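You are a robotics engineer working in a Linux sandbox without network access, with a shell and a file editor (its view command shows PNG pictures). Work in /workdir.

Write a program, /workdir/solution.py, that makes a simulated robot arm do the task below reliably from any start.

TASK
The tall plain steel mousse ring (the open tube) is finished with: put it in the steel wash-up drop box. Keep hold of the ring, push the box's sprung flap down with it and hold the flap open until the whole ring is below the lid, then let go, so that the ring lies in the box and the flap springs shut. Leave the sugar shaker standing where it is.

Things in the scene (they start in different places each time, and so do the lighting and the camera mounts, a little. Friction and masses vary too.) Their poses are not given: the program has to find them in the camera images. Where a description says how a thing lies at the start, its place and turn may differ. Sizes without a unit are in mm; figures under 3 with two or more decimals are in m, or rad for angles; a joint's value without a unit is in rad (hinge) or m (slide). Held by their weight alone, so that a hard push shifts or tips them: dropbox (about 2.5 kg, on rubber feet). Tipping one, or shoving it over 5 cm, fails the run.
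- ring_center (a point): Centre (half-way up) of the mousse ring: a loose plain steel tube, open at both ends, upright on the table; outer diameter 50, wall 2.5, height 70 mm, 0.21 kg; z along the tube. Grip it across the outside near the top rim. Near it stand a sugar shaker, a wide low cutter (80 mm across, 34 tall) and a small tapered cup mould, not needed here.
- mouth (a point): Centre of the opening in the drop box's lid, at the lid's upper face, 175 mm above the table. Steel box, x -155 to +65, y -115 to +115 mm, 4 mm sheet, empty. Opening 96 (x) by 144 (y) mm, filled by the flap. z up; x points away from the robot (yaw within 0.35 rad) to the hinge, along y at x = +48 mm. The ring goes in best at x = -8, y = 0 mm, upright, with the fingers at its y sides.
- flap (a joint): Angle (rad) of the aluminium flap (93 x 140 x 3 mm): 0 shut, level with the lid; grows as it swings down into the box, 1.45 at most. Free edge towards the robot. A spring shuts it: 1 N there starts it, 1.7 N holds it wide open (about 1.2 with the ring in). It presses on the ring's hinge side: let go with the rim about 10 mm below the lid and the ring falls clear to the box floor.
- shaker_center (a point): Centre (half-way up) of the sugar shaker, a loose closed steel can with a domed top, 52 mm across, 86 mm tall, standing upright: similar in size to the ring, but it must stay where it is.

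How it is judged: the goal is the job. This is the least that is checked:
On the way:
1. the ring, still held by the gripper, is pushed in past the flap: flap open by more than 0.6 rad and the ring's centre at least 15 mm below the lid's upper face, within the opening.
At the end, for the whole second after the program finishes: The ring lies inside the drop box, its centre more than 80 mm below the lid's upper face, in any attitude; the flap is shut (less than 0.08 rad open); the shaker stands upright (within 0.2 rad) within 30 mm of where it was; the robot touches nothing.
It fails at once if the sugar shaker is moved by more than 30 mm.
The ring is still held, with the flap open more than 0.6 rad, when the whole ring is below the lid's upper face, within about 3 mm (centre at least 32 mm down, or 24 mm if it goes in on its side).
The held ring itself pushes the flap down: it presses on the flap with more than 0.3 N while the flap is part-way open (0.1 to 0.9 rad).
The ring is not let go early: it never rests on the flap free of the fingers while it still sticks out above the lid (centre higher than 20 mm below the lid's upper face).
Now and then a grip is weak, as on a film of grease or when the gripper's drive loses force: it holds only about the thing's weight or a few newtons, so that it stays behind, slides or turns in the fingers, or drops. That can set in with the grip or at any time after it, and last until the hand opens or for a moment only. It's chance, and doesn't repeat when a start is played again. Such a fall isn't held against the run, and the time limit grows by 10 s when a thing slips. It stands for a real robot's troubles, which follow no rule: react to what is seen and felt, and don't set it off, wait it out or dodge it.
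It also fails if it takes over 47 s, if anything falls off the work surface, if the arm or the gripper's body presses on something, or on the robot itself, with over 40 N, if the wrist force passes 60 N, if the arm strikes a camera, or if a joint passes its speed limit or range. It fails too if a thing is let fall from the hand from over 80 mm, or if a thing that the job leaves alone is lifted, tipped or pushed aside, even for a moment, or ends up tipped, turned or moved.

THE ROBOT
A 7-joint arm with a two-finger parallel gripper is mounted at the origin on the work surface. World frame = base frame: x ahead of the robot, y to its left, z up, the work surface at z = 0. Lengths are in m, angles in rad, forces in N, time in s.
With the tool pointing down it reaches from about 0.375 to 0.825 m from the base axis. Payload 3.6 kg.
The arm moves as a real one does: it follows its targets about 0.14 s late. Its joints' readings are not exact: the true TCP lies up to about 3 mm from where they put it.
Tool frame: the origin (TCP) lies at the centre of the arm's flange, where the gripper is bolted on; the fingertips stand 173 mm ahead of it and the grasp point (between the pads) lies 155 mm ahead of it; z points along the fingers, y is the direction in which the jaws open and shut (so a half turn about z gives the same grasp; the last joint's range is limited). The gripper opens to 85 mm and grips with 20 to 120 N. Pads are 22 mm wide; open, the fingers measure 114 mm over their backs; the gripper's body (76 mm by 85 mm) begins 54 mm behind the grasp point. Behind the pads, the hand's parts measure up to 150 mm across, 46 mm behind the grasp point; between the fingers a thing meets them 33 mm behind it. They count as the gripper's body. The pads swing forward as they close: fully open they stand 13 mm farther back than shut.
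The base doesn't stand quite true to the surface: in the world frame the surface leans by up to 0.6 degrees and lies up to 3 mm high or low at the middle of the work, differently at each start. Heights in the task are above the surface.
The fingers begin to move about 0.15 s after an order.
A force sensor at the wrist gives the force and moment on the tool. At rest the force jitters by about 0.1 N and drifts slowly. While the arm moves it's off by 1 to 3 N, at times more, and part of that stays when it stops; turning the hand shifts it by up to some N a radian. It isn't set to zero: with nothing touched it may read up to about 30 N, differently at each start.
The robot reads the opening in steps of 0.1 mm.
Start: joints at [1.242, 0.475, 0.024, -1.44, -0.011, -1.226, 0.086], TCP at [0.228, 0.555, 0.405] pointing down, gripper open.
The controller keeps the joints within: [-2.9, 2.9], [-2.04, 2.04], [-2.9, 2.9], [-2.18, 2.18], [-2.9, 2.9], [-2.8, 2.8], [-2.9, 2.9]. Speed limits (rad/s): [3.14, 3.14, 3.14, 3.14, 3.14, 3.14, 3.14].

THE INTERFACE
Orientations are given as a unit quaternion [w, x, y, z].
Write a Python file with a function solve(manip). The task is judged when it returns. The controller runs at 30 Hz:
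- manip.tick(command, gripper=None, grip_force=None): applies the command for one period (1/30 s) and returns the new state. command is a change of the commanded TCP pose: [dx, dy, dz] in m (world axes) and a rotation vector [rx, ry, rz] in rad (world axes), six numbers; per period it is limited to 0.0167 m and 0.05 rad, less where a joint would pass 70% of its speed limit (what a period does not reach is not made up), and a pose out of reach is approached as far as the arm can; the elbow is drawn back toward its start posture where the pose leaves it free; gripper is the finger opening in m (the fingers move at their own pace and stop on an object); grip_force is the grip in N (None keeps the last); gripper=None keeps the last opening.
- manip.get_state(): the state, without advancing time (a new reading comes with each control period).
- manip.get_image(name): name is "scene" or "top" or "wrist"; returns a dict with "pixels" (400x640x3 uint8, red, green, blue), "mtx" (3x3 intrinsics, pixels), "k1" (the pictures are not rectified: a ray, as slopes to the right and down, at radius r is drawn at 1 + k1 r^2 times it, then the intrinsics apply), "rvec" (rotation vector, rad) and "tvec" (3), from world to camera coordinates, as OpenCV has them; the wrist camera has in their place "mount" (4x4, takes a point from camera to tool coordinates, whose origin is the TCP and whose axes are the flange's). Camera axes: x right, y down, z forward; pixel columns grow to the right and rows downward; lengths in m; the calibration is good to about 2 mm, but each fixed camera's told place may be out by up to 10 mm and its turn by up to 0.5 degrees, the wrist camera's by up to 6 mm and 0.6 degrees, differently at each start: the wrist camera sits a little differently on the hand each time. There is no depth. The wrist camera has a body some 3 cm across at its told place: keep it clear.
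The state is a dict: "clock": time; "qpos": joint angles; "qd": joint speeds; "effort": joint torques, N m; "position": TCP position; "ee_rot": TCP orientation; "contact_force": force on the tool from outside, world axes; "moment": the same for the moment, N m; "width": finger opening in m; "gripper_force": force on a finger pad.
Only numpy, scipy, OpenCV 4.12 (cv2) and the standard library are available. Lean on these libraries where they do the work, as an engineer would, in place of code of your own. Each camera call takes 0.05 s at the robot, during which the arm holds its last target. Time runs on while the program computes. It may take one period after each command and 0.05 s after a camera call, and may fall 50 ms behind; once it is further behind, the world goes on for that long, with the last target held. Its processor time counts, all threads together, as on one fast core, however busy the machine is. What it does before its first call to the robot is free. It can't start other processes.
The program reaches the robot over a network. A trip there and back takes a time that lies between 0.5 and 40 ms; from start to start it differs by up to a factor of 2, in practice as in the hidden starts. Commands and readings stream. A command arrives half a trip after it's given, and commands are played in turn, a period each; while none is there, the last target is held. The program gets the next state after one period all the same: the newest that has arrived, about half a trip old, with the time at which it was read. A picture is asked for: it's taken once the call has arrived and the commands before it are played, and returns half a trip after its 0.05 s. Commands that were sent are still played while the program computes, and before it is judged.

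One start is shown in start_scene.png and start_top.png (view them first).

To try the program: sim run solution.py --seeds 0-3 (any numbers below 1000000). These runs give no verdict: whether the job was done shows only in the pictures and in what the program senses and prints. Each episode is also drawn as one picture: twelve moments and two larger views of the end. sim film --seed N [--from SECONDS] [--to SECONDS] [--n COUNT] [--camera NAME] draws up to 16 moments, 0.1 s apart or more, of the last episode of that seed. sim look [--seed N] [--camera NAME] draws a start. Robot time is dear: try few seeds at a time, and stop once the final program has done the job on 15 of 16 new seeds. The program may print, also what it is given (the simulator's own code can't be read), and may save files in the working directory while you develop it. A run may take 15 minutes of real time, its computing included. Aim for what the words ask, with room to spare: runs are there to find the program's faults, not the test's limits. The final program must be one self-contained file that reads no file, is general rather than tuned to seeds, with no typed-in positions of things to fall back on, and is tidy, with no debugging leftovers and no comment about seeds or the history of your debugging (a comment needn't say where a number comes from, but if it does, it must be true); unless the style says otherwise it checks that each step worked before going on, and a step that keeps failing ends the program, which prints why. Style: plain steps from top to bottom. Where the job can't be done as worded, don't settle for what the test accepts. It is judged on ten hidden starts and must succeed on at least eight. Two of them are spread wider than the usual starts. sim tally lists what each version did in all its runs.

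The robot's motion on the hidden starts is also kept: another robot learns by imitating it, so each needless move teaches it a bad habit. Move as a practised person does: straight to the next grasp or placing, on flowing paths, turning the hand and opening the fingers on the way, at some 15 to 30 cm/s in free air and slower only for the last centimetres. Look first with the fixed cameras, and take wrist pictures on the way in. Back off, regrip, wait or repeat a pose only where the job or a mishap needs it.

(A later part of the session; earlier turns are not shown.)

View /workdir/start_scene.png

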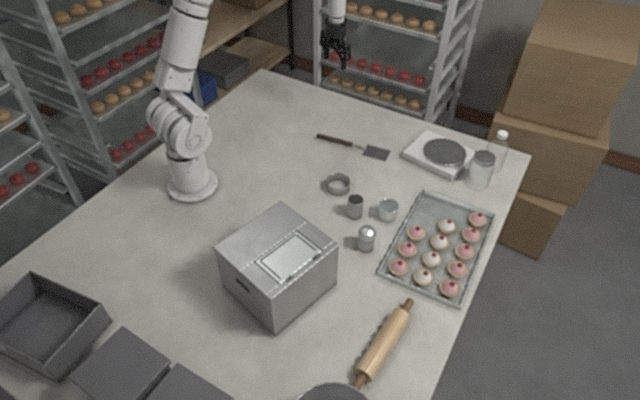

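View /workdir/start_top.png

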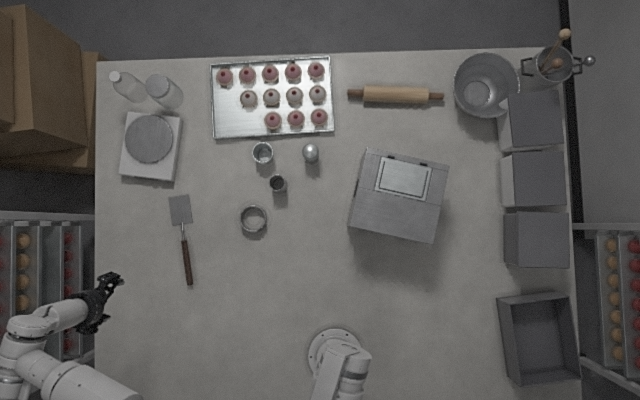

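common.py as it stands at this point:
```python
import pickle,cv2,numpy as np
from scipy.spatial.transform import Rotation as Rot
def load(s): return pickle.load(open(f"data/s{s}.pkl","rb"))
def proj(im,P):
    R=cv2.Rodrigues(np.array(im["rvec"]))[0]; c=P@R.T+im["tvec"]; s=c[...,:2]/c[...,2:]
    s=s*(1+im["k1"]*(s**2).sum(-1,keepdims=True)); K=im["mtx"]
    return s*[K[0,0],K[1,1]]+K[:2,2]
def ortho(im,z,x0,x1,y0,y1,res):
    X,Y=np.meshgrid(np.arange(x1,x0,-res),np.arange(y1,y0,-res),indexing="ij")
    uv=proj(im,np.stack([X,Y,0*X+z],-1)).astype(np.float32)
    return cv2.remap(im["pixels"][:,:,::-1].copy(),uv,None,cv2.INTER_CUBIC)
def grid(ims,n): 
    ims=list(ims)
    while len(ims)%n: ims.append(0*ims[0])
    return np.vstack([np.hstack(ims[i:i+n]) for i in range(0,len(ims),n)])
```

```bash
cd /workdir; cat > v2.py <<'E'
from common import *
import time
from scipy import ndimage as ndi
res=0.002
def grad(g,s):
    g=cv2.GaussianBlur(np.log(g+8),(0,0),s)
    gx=cv2.Sobel(g,-1,1,0)/8; gy=cv2.Sobel(g,-1,0,1)/8
    m=np.sqrt(gx**2+gy**2+0.03**2); return gx/m,gy/m
rows=[]
for s in range(24):
    o=ortho(load(s)["top"],0.07,0.2,0.85,-0.6,0.6,res); g=o.astype(np.float32).mean(2)
    t=time.time()
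    gx,gy=grad(g,0.6); v,u=np.mgrid[-24:25,-24:25].astype(np.float32); r=np.hypot(u,v)+1e-6
    radii=np.arange(18,42,2.); S=[];A=[]
    for R in radii:
        w=np.maximum(0,1-abs(r-R/2)); w/=w.sum()
        S.append(cv2.filter2D(gx,-1,w*u/r)+cv2.filter2D(gy,-1,w*v/r))
        A.append(cv2.filter2D(gx*gx-gy*gy,-1,w*(u*u-v*v)/r**2)+cv2.filter2D(2*gx*gy,-1,w*2*u*v/r**2))
    S=np.array(S);A=np.array(A); M=A.max(0)
    pk=np.argwhere((M==cv2.dilate(M,np.ones((25,25))))&(M>0.2)); pk=sorted(pk,key=lambda p:-S[2][p[0],p[1]])
    print(s,round(time.time()-t,2))
    for i,j in pk:
        x,y=0.85-i*res,0.6-j*res
        c=o[i-7:i+8,j-7:j+8].reshape(-1,3).mean(0)
        if x<0.68 or S[2,i,j]>.7: print("   %.3f %.3f  S22 %.2f  bestR %d %.2f | A %.2f R %d dark %.2f sat %.2f"%(x,y,S[2,i-1:i+2,j-1:j+2].max(),radii[S[:,i,j].argmax()],S[:,i,j].max(),M[i,j],radii[A[:,i,j].argmax()],c.mean()/np.median(g[max(i-25,0):i+25,max(j-25,0):j+25]),np.ptp(c)/c.mean()))
cv2.imwrite("pics/a.png",cv2.convertScaleAbs(grid([cv2.resize(load(s)["wrist"]["pixels"][220:400,100:500,::-1],None,fx=1.6,fy=1.6) for s in range(12)],3),alpha=1.8))
E
python3 v2.py 2>/dev/null
```

View /workdir/pics/a.png

```text
0 0.33
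   0.468 0.170  S22 0.97  bestR 22 0.97 | A 0.91 R 22 dark 0.45 sat 0.03
   0.484 0.124  S22 0.62  bestR 22 0.62 | A 0.46 R 26 dark 0.73 sat 0.05
   0.384 0.406  S22 0.60  bestR 18 0.65 | A 0.23 R 20 dark 0.48 sat 0.13
   0.622 0.178  S22 0.60  bestR 26 0.70 | A 0.49 R 24 dark 0.68 sat 0.05
   0.288 0.378  S22 0.61  bestR 18 0.73 | A 0.33 R 18 dark 0.47 sat 0.17
   0.402 -0.524  S22 0.47  bestR 22 0.47 | A 0.32 R 22 dark 0.95 sat 0.01
   0.298 -0.518  S22 0.50  bestR 24 0.51 | A 0.33 R 24 dark 0.90 sat 0.00
   0.532 -0.512  S22 0.51  bestR 22 0.45 | A 0.24 R 18 dark 0.87 sat 0.04
   0.566 -0.514  S22 0.42  bestR 22 0.40 | A 0.35 R 20 dark 0.90 sat 0.04
   0.488 0.042  S22 0.67  bestR 26 0.95 | A 0.88 R 26 dark 0.72 sat 0.01
   0.518 0.438  S22 0.35  bestR 18 0.42 | A 0.28 R 18 dark 0.90 sat 0.01
   0.476 -0.168  S22 0.39  bestR 18 0.48 | A 0.22 R 18 dark 0.81 sat 0.03
   0.506 -0.002  S22 0.35  bestR 30 0.57 | A 0.44 R 30 dark 0.72 sat 0.05
   0.634 -0.316  S22 0.21  bestR 22 0.18 | A 0.30 R 28 dark 1.02 sat 0.01
   0.458 -0.556  S22 0.26  bestR 20 0.26 | A 0.27 R 18 dark 0.99 sat 0.02
   0.418 0.440  S22 0.23  bestR 26 0.26 | A 0.24 R 24 dark 0.96 sat 0.04
   0.520 -0.558  S22 0.21  bestR 18 0.15 | A 0.20 R 20 dark 1.00 sat 0.02
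   0.278 -0.556  S22 0.21  bestR 20 0.13 | A 0.25 R 18 dark 0.99 sat 0.02
   0.602 -0.404  S22 0.23  bestR 40 0.24 | A 0.29 R 28 dark 1.01 sat 0.01
   0.634 -0.566  S22 0.29  bestR 36 0.12 | A 0.31 R 18 dark 1.01 sat 0.02
   0.416 -0.402  S22 0.15  bestR 24 0.16 | A 0.27 R 18 dark 1.08 sat 0.01
   0.392 -0.576  S22 0.11  bestR 24 0.10 | A 0.23 R 32 dark 1.01 sat 0.02
   0.588 0.506  S22 0.06  bestR 22 0.05 | A 0.36 R 30 dark 1.12 sat 0.02
   0.450 0.454  S22 0.14  bestR 20 0.08 | A 0.27 R 18 dark 1.09 sat 0.00
   0.466 0.420  S22 0.12  bestR 24 0.06 | A 0.26 R 18 dark 1.06 sat 0.01
   0.652 0.524  S22 0.06  bestR 40 0.19 | A 0.25 R 38 dark 1.01 sat 0.01
   0.646 -0.252  S22 0.07  bestR 40 0.20 | A 0.32 R 38 dark 1.00 sat 0.01
   0.574 -0.574  S22 0.07  bestR 36 0.30 | A 0.26 R 36 dark 1.00 sat 0.02
   0.674 0.058  S22 0.01  bestR 18 -0.02 | A 0.21 R 34 dark 1.02 sat 0.05
   0.564 0.006  S22 -0.00  bestR 18 0.02 | A 0.21 R 28 dark 1.03 sat 0.05
   0.574 0.154  S22 -0.05  bestR 20 -0.03 | A 0.23 R 32 dark 1.03 sat 0.04
   0.592 -0.304  S22 0.15  bestR 26 0.17 | A 0.33 R 24 dark 1.07 sat 0.01
   0.666 0.104  S22 -0.05  bestR 18 -0.03 | A 0.21 R 40 dark 1.02 sat 0.05
   0.608 0.234  S22 -0.03  bestR 28 0.41 | A 0.78 R 22 dark 1.10 sat 0.02
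   0.394 -0.456  S22 -0.08  bestR 20 -0.10 | A 0.21 R 38 dark 1.03 sat 0.04
   0.488 -0.200  S22 -0.07  bestR 40 0.10 | A 0.25 R 18 dark 1.04 sat 0.01
   0.672 -0.456  S22 -0.12  bestR 40 -0.00 | A 0.32 R 40 dark 1.04 sat 0.04
   0.664 0.226  S22 -0.07  bestR 24 -0.10 | A 0.22 R 34 dark 1.04 sat 0.05
   0.628 -0.528  S22 -0.03  bestR 38 0.30 | A 0.38 R 22 dark 0.96 sat 0.03
   0.676 0.172  S22 -0.13  bestR 40 -0.08 | A 0.21 R 28 dark 1.04 sat 0.04
   0.490 -0.418  S22 -0.03  bestR 36 -0.00 | A 0.27 R 28 dark 1.01 sat 0.01
   0.518 -0.472  S22 -0.10  bestR 40 0.15 | A 0.29 R 18 dark 1.00 sat 0.04
   0.472 -0.472  S22 -0.20  bestR 32 0.38 | A 0.25 R 32 dark 0.97 sat 0.04
   0.514 0.158  S22 -0.21  bestR 36 0.04 | A 0.20 R 22 dark 1.00 sat 0.05
   0.532 -0.436  S22 0.02  bestR 38 0.06 | A 0.40 R 26 dark 1.03 sat 0.02
   0.632 0.130  S22 -0.22  bestR 36 0.08 | A 0.21 R 20 dark 1.01 sat 0.05
   0.426 -0.490  S22 -0.16  bestR 38 0.04 | A 0.25 R 18 dark 1.13 sat 0.04
   0.592 -0.458  S22 0.08  bestR 28 0.08 | A 0.36 R 26 dark 1.06 sat 0.01
   0.428 0.402  S22 -0.12  bestR 30 0.16 | A 0.23 R 20 dark 0.98 sat 0.04
   0.564 -0.388  S22 -0.05  bestR 40 0.13 | A 0.33 R 26 dark 1.06 sat 0.01
   0.594 0.584  S22 -0.31  bestR 40 0.06 | A 0.24 R 22 dark 1.13 sat 0.02
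   0.586 0.088  S22 -0.00  bestR 40 0.46 | A 0.74 R 36 dark 0.97 sat 0.04
   0.560 -0.224  S22 -0.29  bestR 28 0.23 | A 0.23 R 22 dark 1.00 sat 0.01
   0.540 0.042  S22 -0.33  bestR 38 0.04 | A 0.25 R 24 dark 1.04 sat 0.04
   0.460 -0.522  S22 -0.27  bestR 32 0.21 | A 0.39 R 20 dark 1.31 sat 0.03
   0.604 -0.246  S22 -0.40  bestR 30 0.15 | A 0.33 R 22 dark 1.04 sat 0.01
1 0.31
   0.452 0.170  S22 0.96  bestR 22 0.96 | A 0.90 R 22 dark 0.48 sat 0.00
   0.340 0.470  S22 0.48  bestR 18 0.66 | A 0.24 R 18 dark 0.53 sat 0.09
   0.478 0.248  S22 0.44  bestR 24 0.45 | A 0.34 R 24 dark 0.81 sat 0.01
   0.240 0.464  S22 0.51  bestR 18 0.68 | A 0.31 R 18 dark 0.53 sat 0.09
   0.618 0.222  S22 0.30  bestR 30 0.36 | A 0.36 R 22 dark 0.81 sat 0.02
   0.644 0.502  S22 0.24  bestR 20 0.30 | A 0.25 R 18 dark 0.98 sat 0.02
   0.392 -0.508  S22 0.25  bestR 24 0.23 | A 0.31 R 22 dark 0.98 sat 0.02
   0.284 -0.498  S22 0.35  bestR 18 0.31 | A 0.32 R 18 dark 0.72 sat 0.01
   0.522 -0.128  S22 0.31  bestR 36 0.17 | A 0.31 R 18 dark 1.12 sat 0.02
   0.562 -0.120  S22 0.19  bestR 22 0.14 | A 0.29 R 30 dark 1.02 sat 0.02
   0.574 -0.540  S22 0.29  bestR 38 0.19 | A 0.30 R 18 dark 0.98 sat 0.03
   0.438 0.288  S22 0.33  bestR 26 0.58 | A 0.73 R 22 dark 0.85 sat 0.02
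   0.610 -0.206  S22 0.19  bestR 20 0.12 | A 0.29 R 24 dark 1.15 sat 0.02
   0.618 0.536  S22 0.23  bestR 38 0.22 | A 0.27 R 26 dark 1.01 sat 0.02
   0.460 -0.550  S22 0.13  bestR 24 0.07 | A 0.28 R 28 dark 1.00 sat 0.03
   0.202 0.464  S22 0.09  bestR 30 0.14 | A 0.20 R 22 dark 0.99 sat 0.02
   0.630 -0.554  S22 0.08  bestR 28 0.22 | A 0.30 R 32 dark 1.00 sat 0.03
   0.460 -0.086  S22 0.16  bestR 40 0.12 | A 0.27 R 18 dark 0.99 sat 0.02
   0.522 -0.288  S22 0.05  bestR 28 0.09 | A 0.24 R 22 dark 1.01 sat 0.02
   0.586 0.258  S22 0.30  bestR 30 0.93 | A 0.83 R 28 dark 0.57 sat 0.04
   0.460 -0.350  S22 0.05  bestR 38 0.05 | A 0.21 R 18 dark 0.99 sat 0.01
   0.570 0.512  S22 0.02  bestR 40 0.04 | A 0.32 R 30 dark 1.05 sat 0.05
   0.634 0.294  S22 -0.06  bestR 36 -0.07 | A 0.22 R 30 dark 1.05 sat 0.01
   0.676 -0.466  S22 -0.04  bestR 38 -0.01 | A 0.23 R 22 dark 1.02 sat 0.02
   0.540 -0.058  S22 -0.02  bestR 38 0.31 | A 0.36 R 36 dark 0.99 sat 0.02
   0.558 0.010  S22 -0.04  bestR 40 0.00 | A 0.20 R 32 dark 1.03 sat 0.01
   0.454 -0.306  S22 -0.07  bestR 30 0.22 | A 0.25 R 30 dark 1.01 sat 0.02
   0.380 0.494  S22 -0.08  bestR 34 0.18 | A 0.25 R 24 dark 0.97 sat 0.02
   0.252 -0.502  S22 -0.00  bestR 34 0.10 | A 0.21 R 18 dark 0.99 sat 0.01
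   0.648 0.110  S22 -0.08  bestR 18 -0.04 | A 0.21 R 34 dark 1.04 sat 0.02
   0.386 -0.102  S22 0.02  bestR 30 0.36 | A 0.29 R 28 dark 0.95 sat 0.02
   0.458 0.480  S22 -0.18  bestR 36 0.48 | A 0.41 R 32 dark 0.91 sat 0.02
   0.508 0.470  S22 -0.04  bestR 40 0.04 | A 0.23 R 18 dark 1.02 sat 0.01
   0.662 0.066  S22 -0.21  bestR 18 -0.10 | A 0.26 R 28 dark 1.08 sat 0.01
   0.494 -0.080  S22 -0.12  bestR 30 0.20 | A 0.35 R 24 dark 1.01 sat 0.02
   0.388 0.456  S22 -0.02  bestR 28 0.25 | A 0.33 R 18 dark 0.97 sat 0.02
   0.574 0.080  S22 -0.05  bestR 40 0.88 | A 0.75 R 40 dark 1.08 sat 0.01
   0.508 0.500  S22 -0.20  bestR 38 0.08 | A 0.23 R 18 dark 1.04 sat 0.02
   0.482 0.286  S22 -0.18  bestR 40 0.08 | A 0.21 R 18 dark 1.04 sat 0.01
   0.558 -0.506  S22 -0.17  bestR 38 0.27 | A 0.39 R 18 dark 1.06 sat 0.04
   0.492 -0.506  S22 -0.21  bestR 40 0.12 | A 0.28 R 18 dark 1.04 sat 0.04
   0.616 -0.254  S22 0.01  bestR 28 0.17 | A 0.35 R 26 dark 1.01 sat 0.02
   0.554 -0.216  S22 -0.10  bestR 40 0.13 | A 0.32 R 32 dark 1.06 sat 0.02
   0.448 -0.508  S22 -0.31  bestR 36 0.20 | A 0.36 R 18 dark 1.10 sat 0.04
   0.572 0.578  S22 -0.33  bestR 38 0.06 | A 0.29 R 22 dark 1.06 sat 0.05
   0.232 -0.590  S22 -0.30  bestR 36 -0.06 | A 0.30 R 20 dark 1.19 sat 0.01
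   0.562 -0.272  S22 -0.19  bestR 30 0.11 | A 0.37 R 24 dark 1.03 sat 0.03
   0.612 -0.508  S22 -0.18  bestR 34 0.25 | A 0.41 R 18 dark 1.07 sat 0.04
   0.660 0.240  S22 -0.29  bestR 28 0.17 | A 0.22 R 22 dark 1.11 sat 0.01
   0.236 -0.546  S22 -0.34  bestR 36 -0.09 | A 0.30 R 22 dark 1.09 sat 0.01
2 0.3
   0.640 0.016  S22 0.98  bestR 22 0.98 | A 0.94 R 22 dark 0.35 sat 0.02
   0.310 0.398  S22 0.55  bestR 18 0.74 | A 0.37 R 18 dark 0.44 sat 0.12
   0.566 0.466  S22 0.62  bestR 18 0.77 | A 0.43 R 18 dark 0.51 sat 0.01
   0.300 -0.518  S22 0.50  bestR 22 0.50 | A 0.37 R 22 dark 0.91 sat 0.01
   0.624 -0.034  S22 0.50  bestR 26 0.55 | A 0.48 R 26 dark 0.73 sat 0.01
   0.420 0.044  S22 0.36  bestR 28 0.98 | A 0.95 R 28 dark 0.51 sat 0.03
   0.408 0.428  S22 0.46  bestR 18 0.55 | A 0.21 R 18 dark 0.48 sat 0.10
   0.442 0.186  S22 0.37  bestR 28 0.72 | A 0.48 R 28 dark 0.66 sat 0.01
   0.458 0.242  S22 0.28  bestR 26 0.60 | A 0.79 R 24 dark 0.92 sat 0.02
   0.486 -0.150  S22 0.30  bestR 24 0.28 | A 0.32 R 22 dark 0.97 sat 0.02
   0.406 -0.006  S22 0.47  bestR 28 0.51 | A 0.50 R 28 dark 0.71 sat 0.01
   0.420 -0.522  S22 0.26  bestR 26 0.22 | A 0.31 R 30 dark 0.95 sat 0.01
   0.428 -0.146  S22 0.10  bestR 34 0.11 | A 0.21 R 36 dark 0.98 sat 0.02
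   0.532 -0.216  S22 0.13  bestR 36 0.14 | A 0.27 R 22 dark 1.00 sat 0.03
   0.458 -0.346  S22 0.10  bestR 34 0.17 | A 0.24 R 34 dark 1.00 sat 0.02
   0.530 -0.316  S22 0.23  bestR 18 0.46 | A 0.29 R 18 dark 0.76 sat 0.02
   0.482 -0.572  S22 0.13  bestR 28 0.20 | A 0.23 R 34 dark 0.98 sat 0.02
   0.580 -0.582  S22 0.03  bestR 38 0.23 | A 0.25 R 36 dark 0.99 sat 0.01
   0.438 -0.218  S22 0.15  bestR 26 0.22 | A 0.22 R 18 dark 0.98 sat 0.02
   0.374 -0.108  S22 0.09  bestR 40 0.22 | A 0.31 R 20 dark 0.95 sat 0.01
   0.502 -0.358  S22 0.06  bestR 34 0.35 | A 0.34 R 32 dark 0.95 sat 0.02
   0.664 0.516  S22 0.03  bestR 40 0.09 | A 0.26 R 40 dark 1.03 sat 0.01
   0.330 -0.304  S22 0.03  bestR 40 0.04 | A 0.22 R 32 dark 1.02 sat 0.02
   0.238 -0.570  S22 0.06  bestR 26 0.04 | A 0.22 R 32 dark 1.01 sat 0.01
   0.520 0.532  S22 0.04  bestR 24 0.02 | A 0.24 R 38 dark 1.00 sat 0.01
   0.522 0.460  S22 0.07  bestR 40 0.09 | A 0.39 R 32 dark 1.40 sat 0.01
   0.478 -0.204  S22 0.13  bestR 28 0.09 | A 0.33 R 18 dark 1.04 sat 0.03
   0.290 -0.560  S22 0.17  bestR 26 0.12 | A 0.24 R 22 dark 0.98 sat 0.01
   0.660 -0.580  S22 0.14  bestR 40 0.30 | A 0.27 R 38 dark 0.98 sat 0.02
   0.450 -0.296  S22 0.11  bestR 18 0.26 | A 0.28 R 20 dark 0.98 sat 0.03
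   0.370 -0.566  S22 0.14  bestR 18 0.06 | A 0.21 R 18 dark 1.00 sat 0.02
   0.614 0.194  S22 -0.10  bestR 40 0.44 | A 0.82 R 38 dark 1.02 sat 0.01
   0.256 -0.514  S22 -0.02  bestR 18 0.03 | A 0.22 R 28 dark 1.03 sat 0.01
   0.440 0.460  S22 -0.05  bestR 28 0.15 | A 0.29 R 22 dark 0.98 sat 0.01
   0.656 0.110  S22 -0.10  bestR 26 -0.08 | A 0.23 R 40 dark 1.03 sat 0.01
   0.558 -0.178  S22 -0.07  bestR 32 0.31 | A 0.33 R 32 dark 0.88 sat 0.02
   0.416 -0.568  S22 0.16  bestR 18 0.31 | A 0.26 R 18 dark 1.00 sat 0.01
   0.590 0.498  S22 -0.24  bestR 40 0.21 | A 0.41 R 30 dark 1.08 sat 0.01
   0.448 0.406  S22 -0.22  bestR 36 0.15 | A 0.25 R 26 dark 1.01 sat 0.01
   0.628 0.426  S22 -0.30  bestR 38 0.09 | A 0.21 R 20 dark 1.02 sat 0.01
   0.402 -0.056  S22 -0.24  bestR 40 0.13 | A 0.24 R 22 dark 1.02 sat 0.01
   0.670 0.166  S22 -0.30  bestR 36 0.10 | A 0.24 R 24 dark 1.09 sat 0.01
   0.384 -0.528  S22 -0.18  bestR 40 0.20 | A 0.28 R 22 dark 0.97 sat 0.02
   0.516 -0.522  S22 -0.37  bestR 40 0.01 | A 0.31 R 20 dark 1.16 sat 0.01
   0.674 0.210  S22 -0.39  bestR 38 0.06 | A 0.25 R 22 dark 1.06 sat 0.01
   0.466 -0.522  S22 -0.29  bestR 32 0.19 | A 0.43 R 20 dark 1.42 sat 0.01
   0.574 -0.522  S22 -0.39  bestR 40 0.21 | A 0.43 R 20 dark 1.17 sat 0.01
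   0.676 -0.522  S22 -0.39  bestR 36 -0.04 | A 0.38 R 22 dark 1.26 sat 0.01
   0.638 -0.524  S22 -0.50  bestR 38 0.17 | A 0.44 R 20 dark 1.20 sat 0.01
3 0.31
   0.390 0.286  S22 0.97  bestR 22 0.97 | A 0.92 R 22 dark 0.37 sat 0.04
   0.708 0.216  S22 0.90  bestR 24 0.95 | A 0.88 R 24 dark 0.65 sat 0.28
   0.706 0.146  S22 0.84  bestR 24 0.90 | A 0.77 R 24 dark 0.79 sat 0.27
   0.352 0.236  S22 0.57  bestR 24 0.58 | A 0.45 R 24 dark 0.66 sat 0.04
   0.284 -0.528  S22 0.49  bestR 22 0.49 | A 0.26 R 22 dark 0.96 sat 0.01
   0.360 0.026  S22 0.52  bestR 26 0.59 | A 0.42 R 26 dark 0.69 sat 0.04
   0.290 0.376  S22 0.50  bestR 18 0.64 | A 0.26 R 18 dark 0.49 sat 0.15
   0.236 -0.144  S22 0.39  bestR 20 0.52 | A 0.35 R 18 dark 0.79 sat 0.04
   0.344 -0.530  S22 0.28  bestR 22 0.28 | A 0.23 R 22 dark 0.99 sat 0.01
   0.470 0.378  S22 0.30  bestR 20 0.31 | A 0.26 R 18 dark 0.93 sat 0.02
   0.246 -0.580  S22 0.32  bestR 18 0.53 | A 0.25 R 18 dark 0.90 sat 0.03
   0.402 -0.534  S22 0.27  bestR 40 0.27 | A 0.32 R 22 dark 0.99 sat 0.01
   0.582 0.078  S22 0.41  bestR 26 0.71 | A 0.84 R 28 dark 0.57 sat 0.02
   0.466 -0.260  S22 0.26  bestR 22 0.19 | A 0.27 R 26 dark 0.97 sat 0.01
   0.552 0.044  S22 0.44  bestR 30 0.55 | A 0.62 R 32 dark 0.69 sat 0.04
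   0.642 0.512  S22 0.15  bestR 40 0.13 | A 0.28 R 40 dark 1.01 sat 0.02
   0.396 -0.580  S22 0.16  bestR 20 0.17 | A 0.25 R 26 dark 1.01 sat 0.03
   0.364 -0.324  S22 0.11  bestR 22 0.11 | A 0.25 R 18 dark 1.00 sat 0.02
   0.464 -0.574  S22 0.23  bestR 18 0.12 | A 0.31 R 26 dark 0.98 sat 0.03
   0.344 -0.102  S22 0.23  bestR 26 0.23 | A 0.22 R 26 dark 0.99 sat 0.02
   0.440 -0.104  S22 0.07  bestR 36 0.22 | A 0.34 R 36 dark 0.99 sat 0.02
   0.628 -0.574  S22 0.10  bestR 18 0.15 | A 0.27 R 22 dark 0.96 sat 0.02
   0.568 -0.588  S22 0.05  bestR 40 0.28 | A 0.29 R 40 dark 1.00 sat 0.02
   0.636 0.558  S22 0.05  bestR 38 0.08 | A 0.23 R 36 dark 1.00 sat 0.02
   0.616 0.032  S22 0.04  bestR 22 0.02 | A 0.23 R 30 dark 1.03 sat 0.04
   0.436 0.372  S22 0.20  bestR 24 0.15 | A 0.26 R 18 dark 0.98 sat 0.04
   0.202 -0.144  S22 0.04  bestR 30 0.08 | A 0.20 R 18 dark 1.24 sat 0.04
   0.492 0.462  S22 0.00  bestR 22 0.00 | A 0.20 R 36 dark 1.02 sat 0.04
   0.472 0.414  S22 0.22  bestR 26 0.17 | A 0.23 R 18 dark 1.00 sat 0.02
   0.622 0.168  S22 -0.01  bestR 40 0.06 | A 0.29 R 30 dark 1.01 sat 0.04
   0.398 0.074  S22 0.22  bestR 26 0.50 | A 0.66 R 22 dark 1.03 sat 0.00
   0.514 0.400  S22 0.02  bestR 38 0.22 | A 0.29 R 30 dark 1.06 sat 0.02
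   0.586 0.230  S22 -0.07  bestR 40 0.56 | A 0.84 R 36 dark 0.98 sat 0.04
   0.558 0.420  S22 -0.01  bestR 40 0.02 | A 0.24 R 22 dark 1.01 sat 0.04
   0.286 -0.112  S22 -0.06  bestR 38 0.21 | A 0.27 R 34 dark 1.02 sat 0.02
   0.396 -0.162  S22 0.12  bestR 18 0.34 | A 0.32 R 18 dark 1.02 sat 0.01
   0.370 0.340  S22 -0.06  bestR 18 -0.04 | A 0.21 R 34 dark 1.02 sat 0.04
   0.424 0.412  S22 -0.02  bestR 32 0.26 | A 0.26 R 24 dark 0.99 sat 0.04
   0.640 -0.478  S22 -0.11  bestR 40 0.02 | A 0.22 R 38 dark 1.00 sat 0.04
   0.396 -0.110  S22 -0.14  bestR 40 0.15 | A 0.34 R 34 dark 1.00 sat 0.02
   0.348 0.078  S22 -0.08  bestR 40 0.02 | A 0.21 R 26 dark 1.01 sat 0.04
   0.408 -0.256  S22 0.03  bestR 38 0.10 | A 0.32 R 22 dark 1.03 sat 0.01
   0.580 0.490  S22 -0.18  bestR 40 0.07 | A 0.39 R 34 dark 1.11 sat 0.03
   0.460 -0.310  S22 -0.06  bestR 26 0.23 | A 0.35 R 28 dark 0.99 sat 0.02
   0.654 0.414  S22 -0.29  bestR 40 0.20 | A 0.24 R 18 dark 1.02 sat 0.03
   0.634 0.268  S22 -0.26  bestR 36 0.24 | A 0.28 R 24 dark 1.00 sat 0.04
   0.402 -0.314  S22 -0.06  bestR 40 0.11 | A 0.36 R 26 dark 1.02 sat 0.02
   0.514 -0.530  S22 -0.18  bestR 34 0.07 | A 0.28 R 20 dark 1.11 sat 0.04
< truncated lines 208-1111 >
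...6 | A 0.21 R 24 dark 1.00 sat 0.03
   0.360 -0.538  S22 0.24  bestR 26 0.39 | A 0.25 R 26 dark 0.89 sat 0.02
   0.564 -0.392  S22 0.30  bestR 20 0.34 | A 0.31 R 20 dark 0.97 sat 0.01
   0.644 -0.594  S22 0.20  bestR 38 0.14 | A 0.37 R 38 dark 0.99 sat 0.02
   0.530 -0.594  S22 0.11  bestR 40 0.22 | A 0.25 R 40 dark 0.99 sat 0.02
   0.420 0.396  S22 0.15  bestR 30 0.08 | A 0.24 R 18 dark 0.92 sat 0.04
   0.516 -0.148  S22 0.12  bestR 40 0.22 | A 0.23 R 32 dark 1.00 sat 0.04
   0.560 -0.446  S22 0.27  bestR 32 0.20 | A 0.33 R 24 dark 0.95 sat 0.03
   0.634 0.552  S22 0.06  bestR 40 0.25 | A 0.24 R 38 dark 1.00 sat 0.04
   0.526 -0.454  S22 0.19  bestR 18 0.16 | A 0.26 R 18 dark 0.97 sat 0.03
   0.638 0.518  S22 0.09  bestR 40 0.14 | A 0.24 R 40 dark 1.00 sat 0.04
   0.292 -0.598  S22 0.03  bestR 36 0.14 | A 0.34 R 38 dark 1.01 sat 0.02
   0.242 -0.526  S22 0.04  bestR 18 0.03 | A 0.33 R 32 dark 1.03 sat 0.04
   0.570 0.294  S22 0.01  bestR 22 0.00 | A 0.23 R 32 dark 1.02 sat 0.05
   0.386 -0.598  S22 -0.01  bestR 28 0.04 | A 0.35 R 34 dark 1.04 sat 0.02
   0.574 0.490  S22 0.13  bestR 40 0.09 | A 0.33 R 32 dark 1.07 sat 0.01
   0.494 0.386  S22 0.01  bestR 34 0.39 | A 0.33 R 34 dark 0.96 sat 0.04
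   0.562 -0.594  S22 0.06  bestR 40 0.12 | A 0.35 R 40 dark 1.00 sat 0.02
   0.342 -0.598  S22 0.03  bestR 28 0.07 | A 0.24 R 36 dark 1.01 sat 0.02
   0.460 0.322  S22 -0.01  bestR 20 -0.02 | A 0.25 R 30 dark 1.02 sat 0.05
   0.202 -0.596  S22 -0.00  bestR 18 0.05 | A 0.26 R 18 dark 0.56 sat 0.05
   0.506 -0.240  S22 0.15  bestR 26 0.02 | A 0.28 R 26 dark 1.03 sat 0.04
   0.560 -0.236  S22 -0.02  bestR 18 0.06 | A 0.39 R 24 dark 1.01 sat 0.04
   0.680 -0.464  S22 -0.11  bestR 22 -0.16 | A 0.31 R 32 dark 1.11 sat 0.04
   0.436 -0.234  S22 -0.03  bestR 34 0.02 | A 0.27 R 18 dark 1.02 sat 0.03
   0.458 -0.594  S22 -0.08  bestR 40 0.40 | A 0.38 R 40 dark 1.01 sat 0.02
   0.300 -0.484  S22 -0.23  bestR 40 0.00 | A 0.20 R 18 dark 1.02 sat 0.04
   0.422 0.362  S22 -0.10  bestR 28 0.11 | A 0.31 R 18 dark 1.02 sat 0.04
   0.424 -0.156  S22 -0.21  bestR 32 0.03 | A 0.20 R 18 dark 1.00 sat 0.04
   0.646 0.132  S22 -0.26  bestR 34 -0.10 | A 0.23 R 18 dark 1.15 sat 0.05
   0.636 0.218  S22 -0.22  bestR 40 0.06 | A 0.32 R 28 dark 1.12 sat 0.05
   0.542 0.260  S22 -0.22  bestR 18 0.00 | A 0.25 R 24 dark 1.02 sat 0.05
   0.572 -0.298  S22 -0.16  bestR 30 0.20 | A 0.34 R 28 dark 1.03 sat 0.01
   0.642 0.040  S22 -0.27  bestR 38 0.07 | A 0.26 R 24 dark 1.07 sat 0.04
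   0.574 0.534  S22 -0.33  bestR 36 0.10 | A 0.26 R 22 dark 1.06 sat 0.01
   0.238 -0.590  S22 -0.29  bestR 30 -0.13 | A 0.33 R 20 dark 1.37 sat 0.04
   0.564 -0.540  S22 -0.20  bestR 40 0.24 | A 0.38 R 24 dark 1.16 sat 0.03
   0.616 -0.442  S22 -0.09  bestR 28 0.39 | A 0.40 R 28 dark 0.98 sat 0.03
   0.524 -0.536  S22 -0.24  bestR 30 0.17 | A 0.28 R 20 dark 1.11 sat 0.03
   0.622 -0.234  S22 -0.29  bestR 30 0.07 | A 0.40 R 24 dark 1.12 sat 0.04
   0.454 -0.538  S22 -0.25  bestR 36 0.26 | A 0.37 R 20 dark 1.18 sat 0.03
   0.582 0.070  S22 -0.31  bestR 40 0.40 | A 0.76 R 38 dark 0.99 sat 0.04
   0.622 -0.540  S22 -0.45  bestR 32 0.30 | A 0.38 R 20 dark 1.12 sat 0.03
21 0.34
   0.442 0.158  S22 0.95  bestR 22 0.95 | A 0.87 R 22 dark 0.57 sat 0.03
   0.726 0.214  S22 0.89  bestR 24 0.93 | A 0.84 R 24 dark 0.50 sat 0.18
   0.724 0.142  S22 0.79  bestR 24 0.89 | A 0.80 R 26 dark 0.57 sat 0.19
   0.396 0.138  S22 0.63  bestR 24 0.61 | A 0.49 R 22 dark 0.71 sat 0.04
   0.576 0.196  S22 0.58  bestR 26 0.71 | A 0.48 R 24 dark 0.76 sat 0.04
   0.676 -0.476  S22 0.48  bestR 22 0.46 | A 0.30 R 24 dark 0.90 sat 0.04
   0.390 0.386  S22 0.47  bestR 18 0.59 | A 0.25 R 18 dark 0.64 sat 0.09
   0.284 0.354  S22 0.43  bestR 18 0.55 | A 0.24 R 18 dark 0.69 sat 0.08
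   0.462 -0.268  S22 0.46  bestR 18 0.48 | A 0.27 R 18 dark 0.91 sat 0.04
   0.364 0.000  S22 0.40  bestR 20 0.39 | A 0.28 R 18 dark 0.85 sat 0.04
   0.624 0.214  S22 0.37  bestR 24 0.66 | A 0.70 R 26 dark 0.90 sat 0.02
   0.462 0.428  S22 0.35  bestR 18 0.54 | A 0.29 R 18 dark 0.80 sat 0.00
   0.296 -0.512  S22 0.29  bestR 26 0.39 | A 0.30 R 20 dark 0.93 sat 0.02
   0.406 -0.518  S22 0.21  bestR 28 0.30 | A 0.35 R 22 dark 0.94 sat 0.02
   0.514 -0.082  S22 0.25  bestR 36 0.19 | A 0.33 R 18 dark 1.01 sat 0.01
   0.256 -0.534  S22 0.28  bestR 18 0.30 | A 0.23 R 18 dark 0.99 sat 0.04
   0.236 -0.566  S22 0.18  bestR 34 0.21 | A 0.26 R 28 dark 1.01 sat 0.04
   0.640 -0.566  S22 0.27  bestR 20 0.18 | A 0.26 R 28 dark 0.97 sat 0.00
   0.578 -0.564  S22 0.19  bestR 24 0.16 | A 0.29 R 30 dark 0.98 sat 0.00
   0.594 0.008  S22 0.06  bestR 20 0.11 | A 0.22 R 32 dark 1.01 sat 0.04
   0.632 0.154  S22 0.04  bestR 22 0.02 | A 0.30 R 34 dark 1.05 sat 0.04
   0.464 -0.556  S22 0.12  bestR 38 0.14 | A 0.31 R 20 dark 1.01 sat 0.00
   0.416 -0.006  S22 0.03  bestR 38 0.07 | A 0.28 R 34 dark 1.00 sat 0.01
   0.500 0.138  S22 0.13  bestR 32 0.46 | A 0.65 R 30 dark 0.81 sat 0.03
   0.534 0.152  S22 0.15  bestR 26 0.53 | A 0.83 R 28 dark 0.82 sat 0.02
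   0.424 -0.220  S22 0.07  bestR 24 0.11 | A 0.23 R 18 dark 1.01 sat 0.01
   0.488 -0.180  S22 0.18  bestR 40 0.13 | A 0.34 R 20 dark 1.02 sat 0.01
   0.520 -0.026  S22 0.18  bestR 30 0.12 | A 0.36 R 26 dark 0.99 sat 0.01
   0.590 0.512  S22 -0.02  bestR 40 0.14 | A 0.36 R 28 dark 1.10 sat 0.01
   0.424 0.420  S22 0.01  bestR 40 0.11 | A 0.28 R 22 dark 0.99 sat 0.04
   0.504 0.424  S22 -0.08  bestR 36 0.44 | A 0.34 R 34 dark 0.95 sat 0.01
   0.534 -0.194  S22 0.00  bestR 32 0.23 | A 0.25 R 20 dark 0.99 sat 0.01
   0.614 0.084  S22 -0.09  bestR 40 0.19 | A 0.81 R 38 dark 1.03 sat 0.04
   0.638 0.548  S22 -0.10  bestR 34 0.23 | A 0.24 R 32 dark 0.98 sat 0.01
   0.468 -0.226  S22 0.07  bestR 38 0.18 | A 0.31 R 26 dark 1.02 sat 0.02
   0.580 -0.044  S22 0.08  bestR 30 0.24 | A 0.34 R 26 dark 0.99 sat 0.01
   0.432 0.382  S22 -0.04  bestR 32 0.19 | A 0.29 R 24 dark 1.00 sat 0.04
   0.478 -0.014  S22 0.04  bestR 28 0.18 | A 0.24 R 26 dark 1.00 sat 0.01
   0.516 -0.240  S22 -0.02  bestR 36 0.15 | A 0.38 R 30 dark 1.00 sat 0.02
   0.534 0.566  S22 -0.12  bestR 38 0.10 | A 0.20 R 18 dark 1.01 sat 0.04
   0.634 -0.478  S22 -0.00  bestR 28 0.09 | A 0.24 R 18 dark 1.08 sat 0.04
   0.248 -0.500  S22 -0.13  bestR 30 0.06 | A 0.20 R 18 dark 1.01 sat 0.04
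   0.412 -0.554  S22 -0.15  bestR 38 0.20 | A 0.24 R 20 dark 1.04 sat 0.00
   0.534 0.200  S22 -0.17  bestR 34 0.12 | A 0.23 R 18 dark 1.00 sat 0.04
   0.654 0.520  S22 -0.18  bestR 32 0.20 | A 0.27 R 32 dark 1.02 sat 0.01
   0.566 -0.096  S22 -0.02  bestR 32 0.24 | A 0.28 R 18 dark 1.00 sat 0.01
   0.464 -0.518  S22 -0.14  bestR 38 0.29 | A 0.41 R 18 dark 1.06 sat 0.02
   0.596 0.148  S22 -0.23  bestR 40 -0.07 | A 0.28 R 26 dark 1.09 sat 0.04
   0.554 0.452  S22 -0.27  bestR 40 0.10 | A 0.26 R 24 dark 1.03 sat 0.04
   0.648 0.042  S22 -0.13  bestR 34 0.17 | A 0.23 R 18 dark 1.00 sat 0.04
   0.500 -0.286  S22 -0.30  bestR 32 -0.02 | A 0.26 R 22 dark 1.02 sat 0.04
   0.532 -0.518  S22 -0.23  bestR 36 0.12 | A 0.28 R 20 dark 1.03 sat 0.02
   0.576 -0.520  S22 -0.35  bestR 40 0.24 | A 0.34 R 18 dark 1.09 sat 0.02
   0.634 -0.520  S22 -0.38  bestR 36 0.21 | A 0.39 R 20 dark 1.20 sat 0.02
22 0.33
   0.450 0.116  S22 0.97  bestR 22 0.97 | A 0.92 R 22 dark 0.37 sat 0.01
   0.738 0.188  S22 0.95  bestR 24 0.97 | A 0.92 R 24 dark 0.51 sat 0.27
   0.740 0.118  S22 0.85  bestR 24 0.95 | A 0.88 R 24 dark 0.65 sat 0.28
   0.746 0.048  S22 0.81  bestR 24 0.91 | A 0.79 R 24 dark 0.82 sat 0.28
   0.780 -0.092  S22 0.76  bestR 20 0.77 | A 0.50 R 20 dark 0.48 sat 0.24
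   0.594 0.212  S22 0.60  bestR 28 0.80 | A 0.54 R 28 dark 0.63 sat 0.04
   0.402 0.082  S22 0.57  bestR 30 0.48 | A 0.47 R 26 dark 0.69 sat 0.05
   0.234 0.396  S22 0.49  bestR 18 0.66 | A 0.25 R 18 dark 0.51 sat 0.15
   0.286 -0.520  S22 0.49  bestR 24 0.40 | A 0.33 R 18 dark 0.93 sat 0.02
   0.454 -0.140  S22 0.37  bestR 18 0.58 | A 0.27 R 18 dark 0.85 sat 0.04
   0.588 -0.392  S22 0.29  bestR 18 0.39 | A 0.20 R 18 dark 0.86 sat 0.04
   0.614 -0.146  S22 0.29  bestR 22 0.23 | A 0.34 R 24 dark 0.97 sat 0.03
   0.642 0.246  S22 0.26  bestR 24 0.78 | A 0.72 R 26 dark 1.07 sat 0.03
   0.632 -0.566  S22 0.30  bestR 24 0.23 | A 0.30 R 18 dark 0.97 sat 0.03
   0.396 -0.530  S22 0.26  bestR 38 0.23 | A 0.28 R 20 dark 0.98 sat 0.02
   0.322 -0.524  S22 0.28  bestR 24 0.26 | A 0.24 R 20 dark 0.98 sat 0.02
   0.576 0.066  S22 0.42  bestR 32 0.53 | A 0.61 R 30 dark 0.66 sat 0.03
   0.460 -0.210  S22 0.20  bestR 22 0.18 | A 0.20 R 20 dark 0.93 sat 0.03
   0.672 -0.496  S22 0.23  bestR 30 0.55 | A 0.31 R 30 dark 0.79 sat 0.03
   0.626 -0.196  S22 0.22  bestR 24 0.23 | A 0.32 R 22 dark 1.06 sat 0.04
   0.564 -0.580  S22 0.08  bestR 38 0.28 | A 0.29 R 36 dark 0.98 sat 0.04
   0.574 -0.136  S22 0.17  bestR 40 0.14 | A 0.24 R 18 dark 1.01 sat 0.02
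   0.614 0.094  S22 0.34  bestR 26 0.87 | A 0.82 R 30 dark 0.59 sat 0.06
   0.512 -0.366  S22 0.11  bestR 24 0.05 | A 0.26 R 18 dark 1.10 sat 0.03
   0.636 -0.290  S22 0.19  bestR 26 0.19 | A 0.30 R 18 dark 1.05 sat 0.04
   0.444 0.222  S22 0.15  bestR 36 0.26 | A 0.81 R 38 dark 0.99 sat 0.04
   0.590 -0.358  S22 0.09  bestR 40 0.17 | A 0.23 R 18 dark 1.02 sat 0.03
   0.402 0.144  S22 -0.02  bestR 22 -0.05 | A 0.26 R 30 dark 1.03 sat 0.04
   0.642 0.178  S22 0.00  bestR 24 -0.04 | A 0.28 R 34 dark 1.04 sat 0.04
   0.362 0.450  S22 0.03  bestR 36 0.14 | A 0.24 R 24 dark 0.98 sat 0.04
   0.660 -0.406  S22 -0.07  bestR 24 -0.09 | A 0.29 R 40 dark 1.05 sat 0.04
   0.460 -0.572  S22 0.00  bestR 18 0.04 | A 0.31 R 28 dark 1.00 sat 0.04
   0.498 0.468  S22 -0.14  bestR 18 0.01 | A 0.25 R 26 dark 1.02 sat 0.04
   0.680 -0.134  S22 0.00  bestR 30 0.25 | A 0.35 R 34 dark 0.95 sat 0.03
   0.630 0.522  S22 -0.06  bestR 36 0.25 | A 0.27 R 34 dark 1.02 sat 0.03
   0.442 0.450  S22 -0.15  bestR 36 0.33 | A 0.37 R 34 dark 0.97 sat 0.03
   0.660 0.124  S22 -0.14  bestR 40 0.01 | A 0.23 R 24 dark 1.02 sat 0.04
   0.632 -0.346  S22 0.03  bestR 28 0.23 | A 0.33 R 28 dark 1.00 sat 0.03
   0.378 0.412  S22 -0.00  bestR 28 0.18 | A 0.33 R 18 dark 1.01 sat 0.04
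   0.400 -0.558  S22 -0.10  bestR 36 0.25 | A 0.26 R 18 dark 1.00 sat 0.03
   0.494 -0.470  S22 -0.26  bestR 40 -0.06 | A 0.20 R 30 dark 1.09 sat 0.04
   0.574 0.492  S22 -0.23  bestR 40 0.14 | A 0.40 R 30 dark 1.11 sat 0.02
   0.456 0.160  S22 -0.12  bestR 38 0.09 | A 0.23 R 20 dark 1.00 sat 0.04
   0.666 0.092  S22 -0.29  bestR 40 0.09 | A 0.25 R 22 dark 1.03 sat 0.04
   0.658 0.286  S22 -0.19  bestR 34 0.17 | A 0.27 R 18 dark 1.01 sat 0.04
   0.580 0.568  S22 -0.22  bestR 30 0.16 | A 0.25 R 20 dark 1.03 sat 0.02
   0.624 -0.476  S22 -0.33  bestR 38 0.02 | A 0.29 R 24 dark 1.04 sat 0.04
   0.562 -0.528  S22 -0.30  bestR 36 0.21 | A 0.41 R 20 dark 1.12 sat 0.02
   0.454 -0.528  S22 -0.37  bestR 28 0.17 | A 0.47 R 20 dark 1.14 sat 0.02
   0.626 -0.530  S22 -0.49  bestR 40 0.23 | A 0.47 R 20 dark 1.34 sat 0.02
23 0.31
   0.484 0.210  S22 0.98  bestR 22 0.98 | A 0.94 R 22 dark 0.38 sat 0.02
   0.568 0.040  S22 0.65  bestR 26 0.80 | A 0.53 R 26 dark 0.61 sat 0.03
   0.444 0.228  S22 0.62  bestR 24 0.52 | A 0.52 R 24 dark 0.71 sat 0.04
   0.280 -0.150  S22 0.48  bestR 22 0.46 | A 0.31 R 20 dark 0.80 sat 0.03
   0.266 0.468  S22 0.47  bestR 18 0.60 | A 0.24 R 18 dark 0.57 sat 0.14
   0.366 0.448  S22 0.48  bestR 18 0.63 | A 0.22 R 18 dark 0.59 sat 0.12
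   0.260 0.062  S22 0.37  bestR 20 0.35 | A 0.21 R 20 dark 0.89 sat 0.04
   0.438 0.102  S22 0.33  bestR 32 0.45 | A 0.58 R 30 dark 0.76 sat 0.01
   0.470 0.020  S22 0.30  bestR 20 0.31 | A 0.21 R 18 dark 0.77 sat 0.03
   0.622 0.560  S22 0.28  bestR 20 0.28 | A 0.23 R 18 dark 0.97 sat 0.03
   0.496 0.406  S22 0.32  bestR 18 0.33 | A 0.25 R 18 dark 0.92 sat 0.03
   0.346 -0.530  S22 0.24  bestR 26 0.41 | A 0.31 R 24 dark 0.80 sat 0.03
   0.286 -0.528  S22 0.22  bestR 28 0.38 | A 0.37 R 22 dark 0.85 sat 0.03
   0.452 0.450  S22 0.17  bestR 24 0.13 | A 0.21 R 18 dark 0.99 sat 0.03
   0.470 0.088  S22 0.18  bestR 26 0.51 | A 0.83 R 28 dark 0.88 sat 0.03
   0.436 -0.172  S22 0.29  bestR 22 0.11 | A 0.33 R 18 dark 1.12 sat 0.02
   0.448 0.418  S22 0.18  bestR 26 0.13 | A 0.25 R 20 dark 1.00 sat 0.04
   0.538 -0.046  S22 0.18  bestR 36 0.16 | A 0.33 R 26 dark 1.01 sat 0.04
   0.664 0.502  S22 0.08  bestR 40 0.11 | A 0.26 R 40 dark 1.00 sat 0.04
   0.582 0.492  S22 0.05  bestR 20 0.06 | A 0.35 R 30 dark 1.16 sat 0.03
   0.282 -0.574  S22 0.01  bestR 18 0.04 | A 0.24 R 28 dark 1.08 sat 0.01
   0.426 -0.018  S22 0.06  bestR 26 0.10 | A 0.24 R 32 dark 1.03 sat 0.04
   0.536 -0.092  S22 0.07  bestR 18 0.24 | A 0.28 R 22 dark 1.11 sat 0.02
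   0.396 -0.538  S22 0.13  bestR 40 0.37 | A 0.41 R 20 dark 0.84 sat 0.03
   0.640 -0.598  S22 0.04  bestR 34 0.05 | A 0.38 R 40 dark 1.00 sat 0.01
   0.614 0.022  S22 0.06  bestR 38 0.31 | A 0.73 R 22 dark 1.10 sat 0.01
   0.480 -0.092  S22 0.01  bestR 34 0.20 | A 0.33 R 32 dark 1.02 sat 0.02
   0.652 0.174  S22 0.00  bestR 18 -0.01 | A 0.26 R 36 dark 1.02 sat 0.04
   0.488 -0.180  S22 0.10  bestR 40 0.15 | A 0.31 R 32 dark 1.06 sat 0.02
   0.576 -0.570  S22 -0.00  bestR 38 0.15 | A 0.32 R 20 dark 1.00 sat 0.01
   0.508 0.040  S22 -0.07  bestR 24 -0.12 | A 0.28 R 30 dark 1.06 sat 0.04
   0.394 0.416  S22 0.06  bestR 36 0.11 | A 0.21 R 26 dark 1.00 sat 0.04
   0.672 -0.476  S22 -0.02  bestR 32 0.14 | A 0.33 R 28 dark 0.95 sat 0.04
   0.454 -0.572  S22 -0.05  bestR 38 0.15 | A 0.32 R 24 dark 1.01 sat 0.01
   0.420 -0.218  S22 0.08  bestR 38 0.14 | A 0.30 R 24 dark 0.99 sat 0.04
   0.392 -0.580  S22 -0.09  bestR 40 0.14 | A 0.29 R 26 dark 1.04 sat 0.01
   0.422 -0.486  S22 -0.17  bestR 40 0.03 | A 0.20 R 18 dark 1.00 sat 0.04
   0.314 -0.190  S22 -0.06  bestR 28 0.15 | A 0.22 R 28 dark 0.99 sat 0.04
   0.514 -0.532  S22 -0.12  bestR 28 0.17 | A 0.30 R 20 dark 1.02 sat 0.05
   0.646 -0.398  S22 -0.10  bestR 28 0.03 | A 0.23 R 18 dark 1.00 sat 0.04
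   0.484 -0.028  S22 -0.01  bestR 40 0.17 | A 0.33 R 26 dark 1.01 sat 0.04
   0.656 0.232  S22 -0.20  bestR 40 0.12 | A 0.25 R 28 dark 1.02 sat 0.04
   0.412 0.466  S22 -0.15  bestR 34 0.09 | A 0.22 R 28 dark 1.01 sat 0.04
   0.558 -0.002  S22 -0.16  bestR 34 0.10 | A 0.30 R 22 dark 1.01 sat 0.03
   0.594 0.218  S22 -0.10  bestR 36 0.23 | A 0.77 R 36 dark 1.08 sat 0.03
   0.608 0.064  S22 -0.11  bestR 38 0.06 | A 0.20 R 20 dark 1.00 sat 0.04
   0.264 -0.188  S22 -0.25  bestR 36 -0.02 | A 0.20 R 22 dark 1.02 sat 0.04
   0.454 -0.528  S22 -0.18  bestR 32 0.30 | A 0.45 R 22 dark 1.04 sat 0.05
   0.404 0.068  S22 -0.33  bestR 40 -0.03 | A 0.28 R 18 dark 1.13 sat 0.04
   0.368 0.012  S22 -0.27  bestR 36 0.17 | A 0.31 R 20 dark 1.06 sat 0.04
   0.482 -0.238  S22 -0.18  bestR 30 0.28 | A 0.35 R 28 dark 1.00 sat 0.04
   0.564 -0.532  S22 -0.24  bestR 34 0.34 | A 0.42 R 20 dark 1.08 sat 0.05
   0.628 -0.488  S22 -0.29  bestR 34 -0.07 | A 0.31 R 18 dark 1.36 sat 0.04
   0.584 0.562  S22 -0.39  bestR 40 0.12 | A 0.28 R 22 dark 1.20 sat 0.03
   0.622 -0.534  S22 -0.39  bestR 38 0.32 | A 0.46 R 20 dark 1.06 sat 0.05
```

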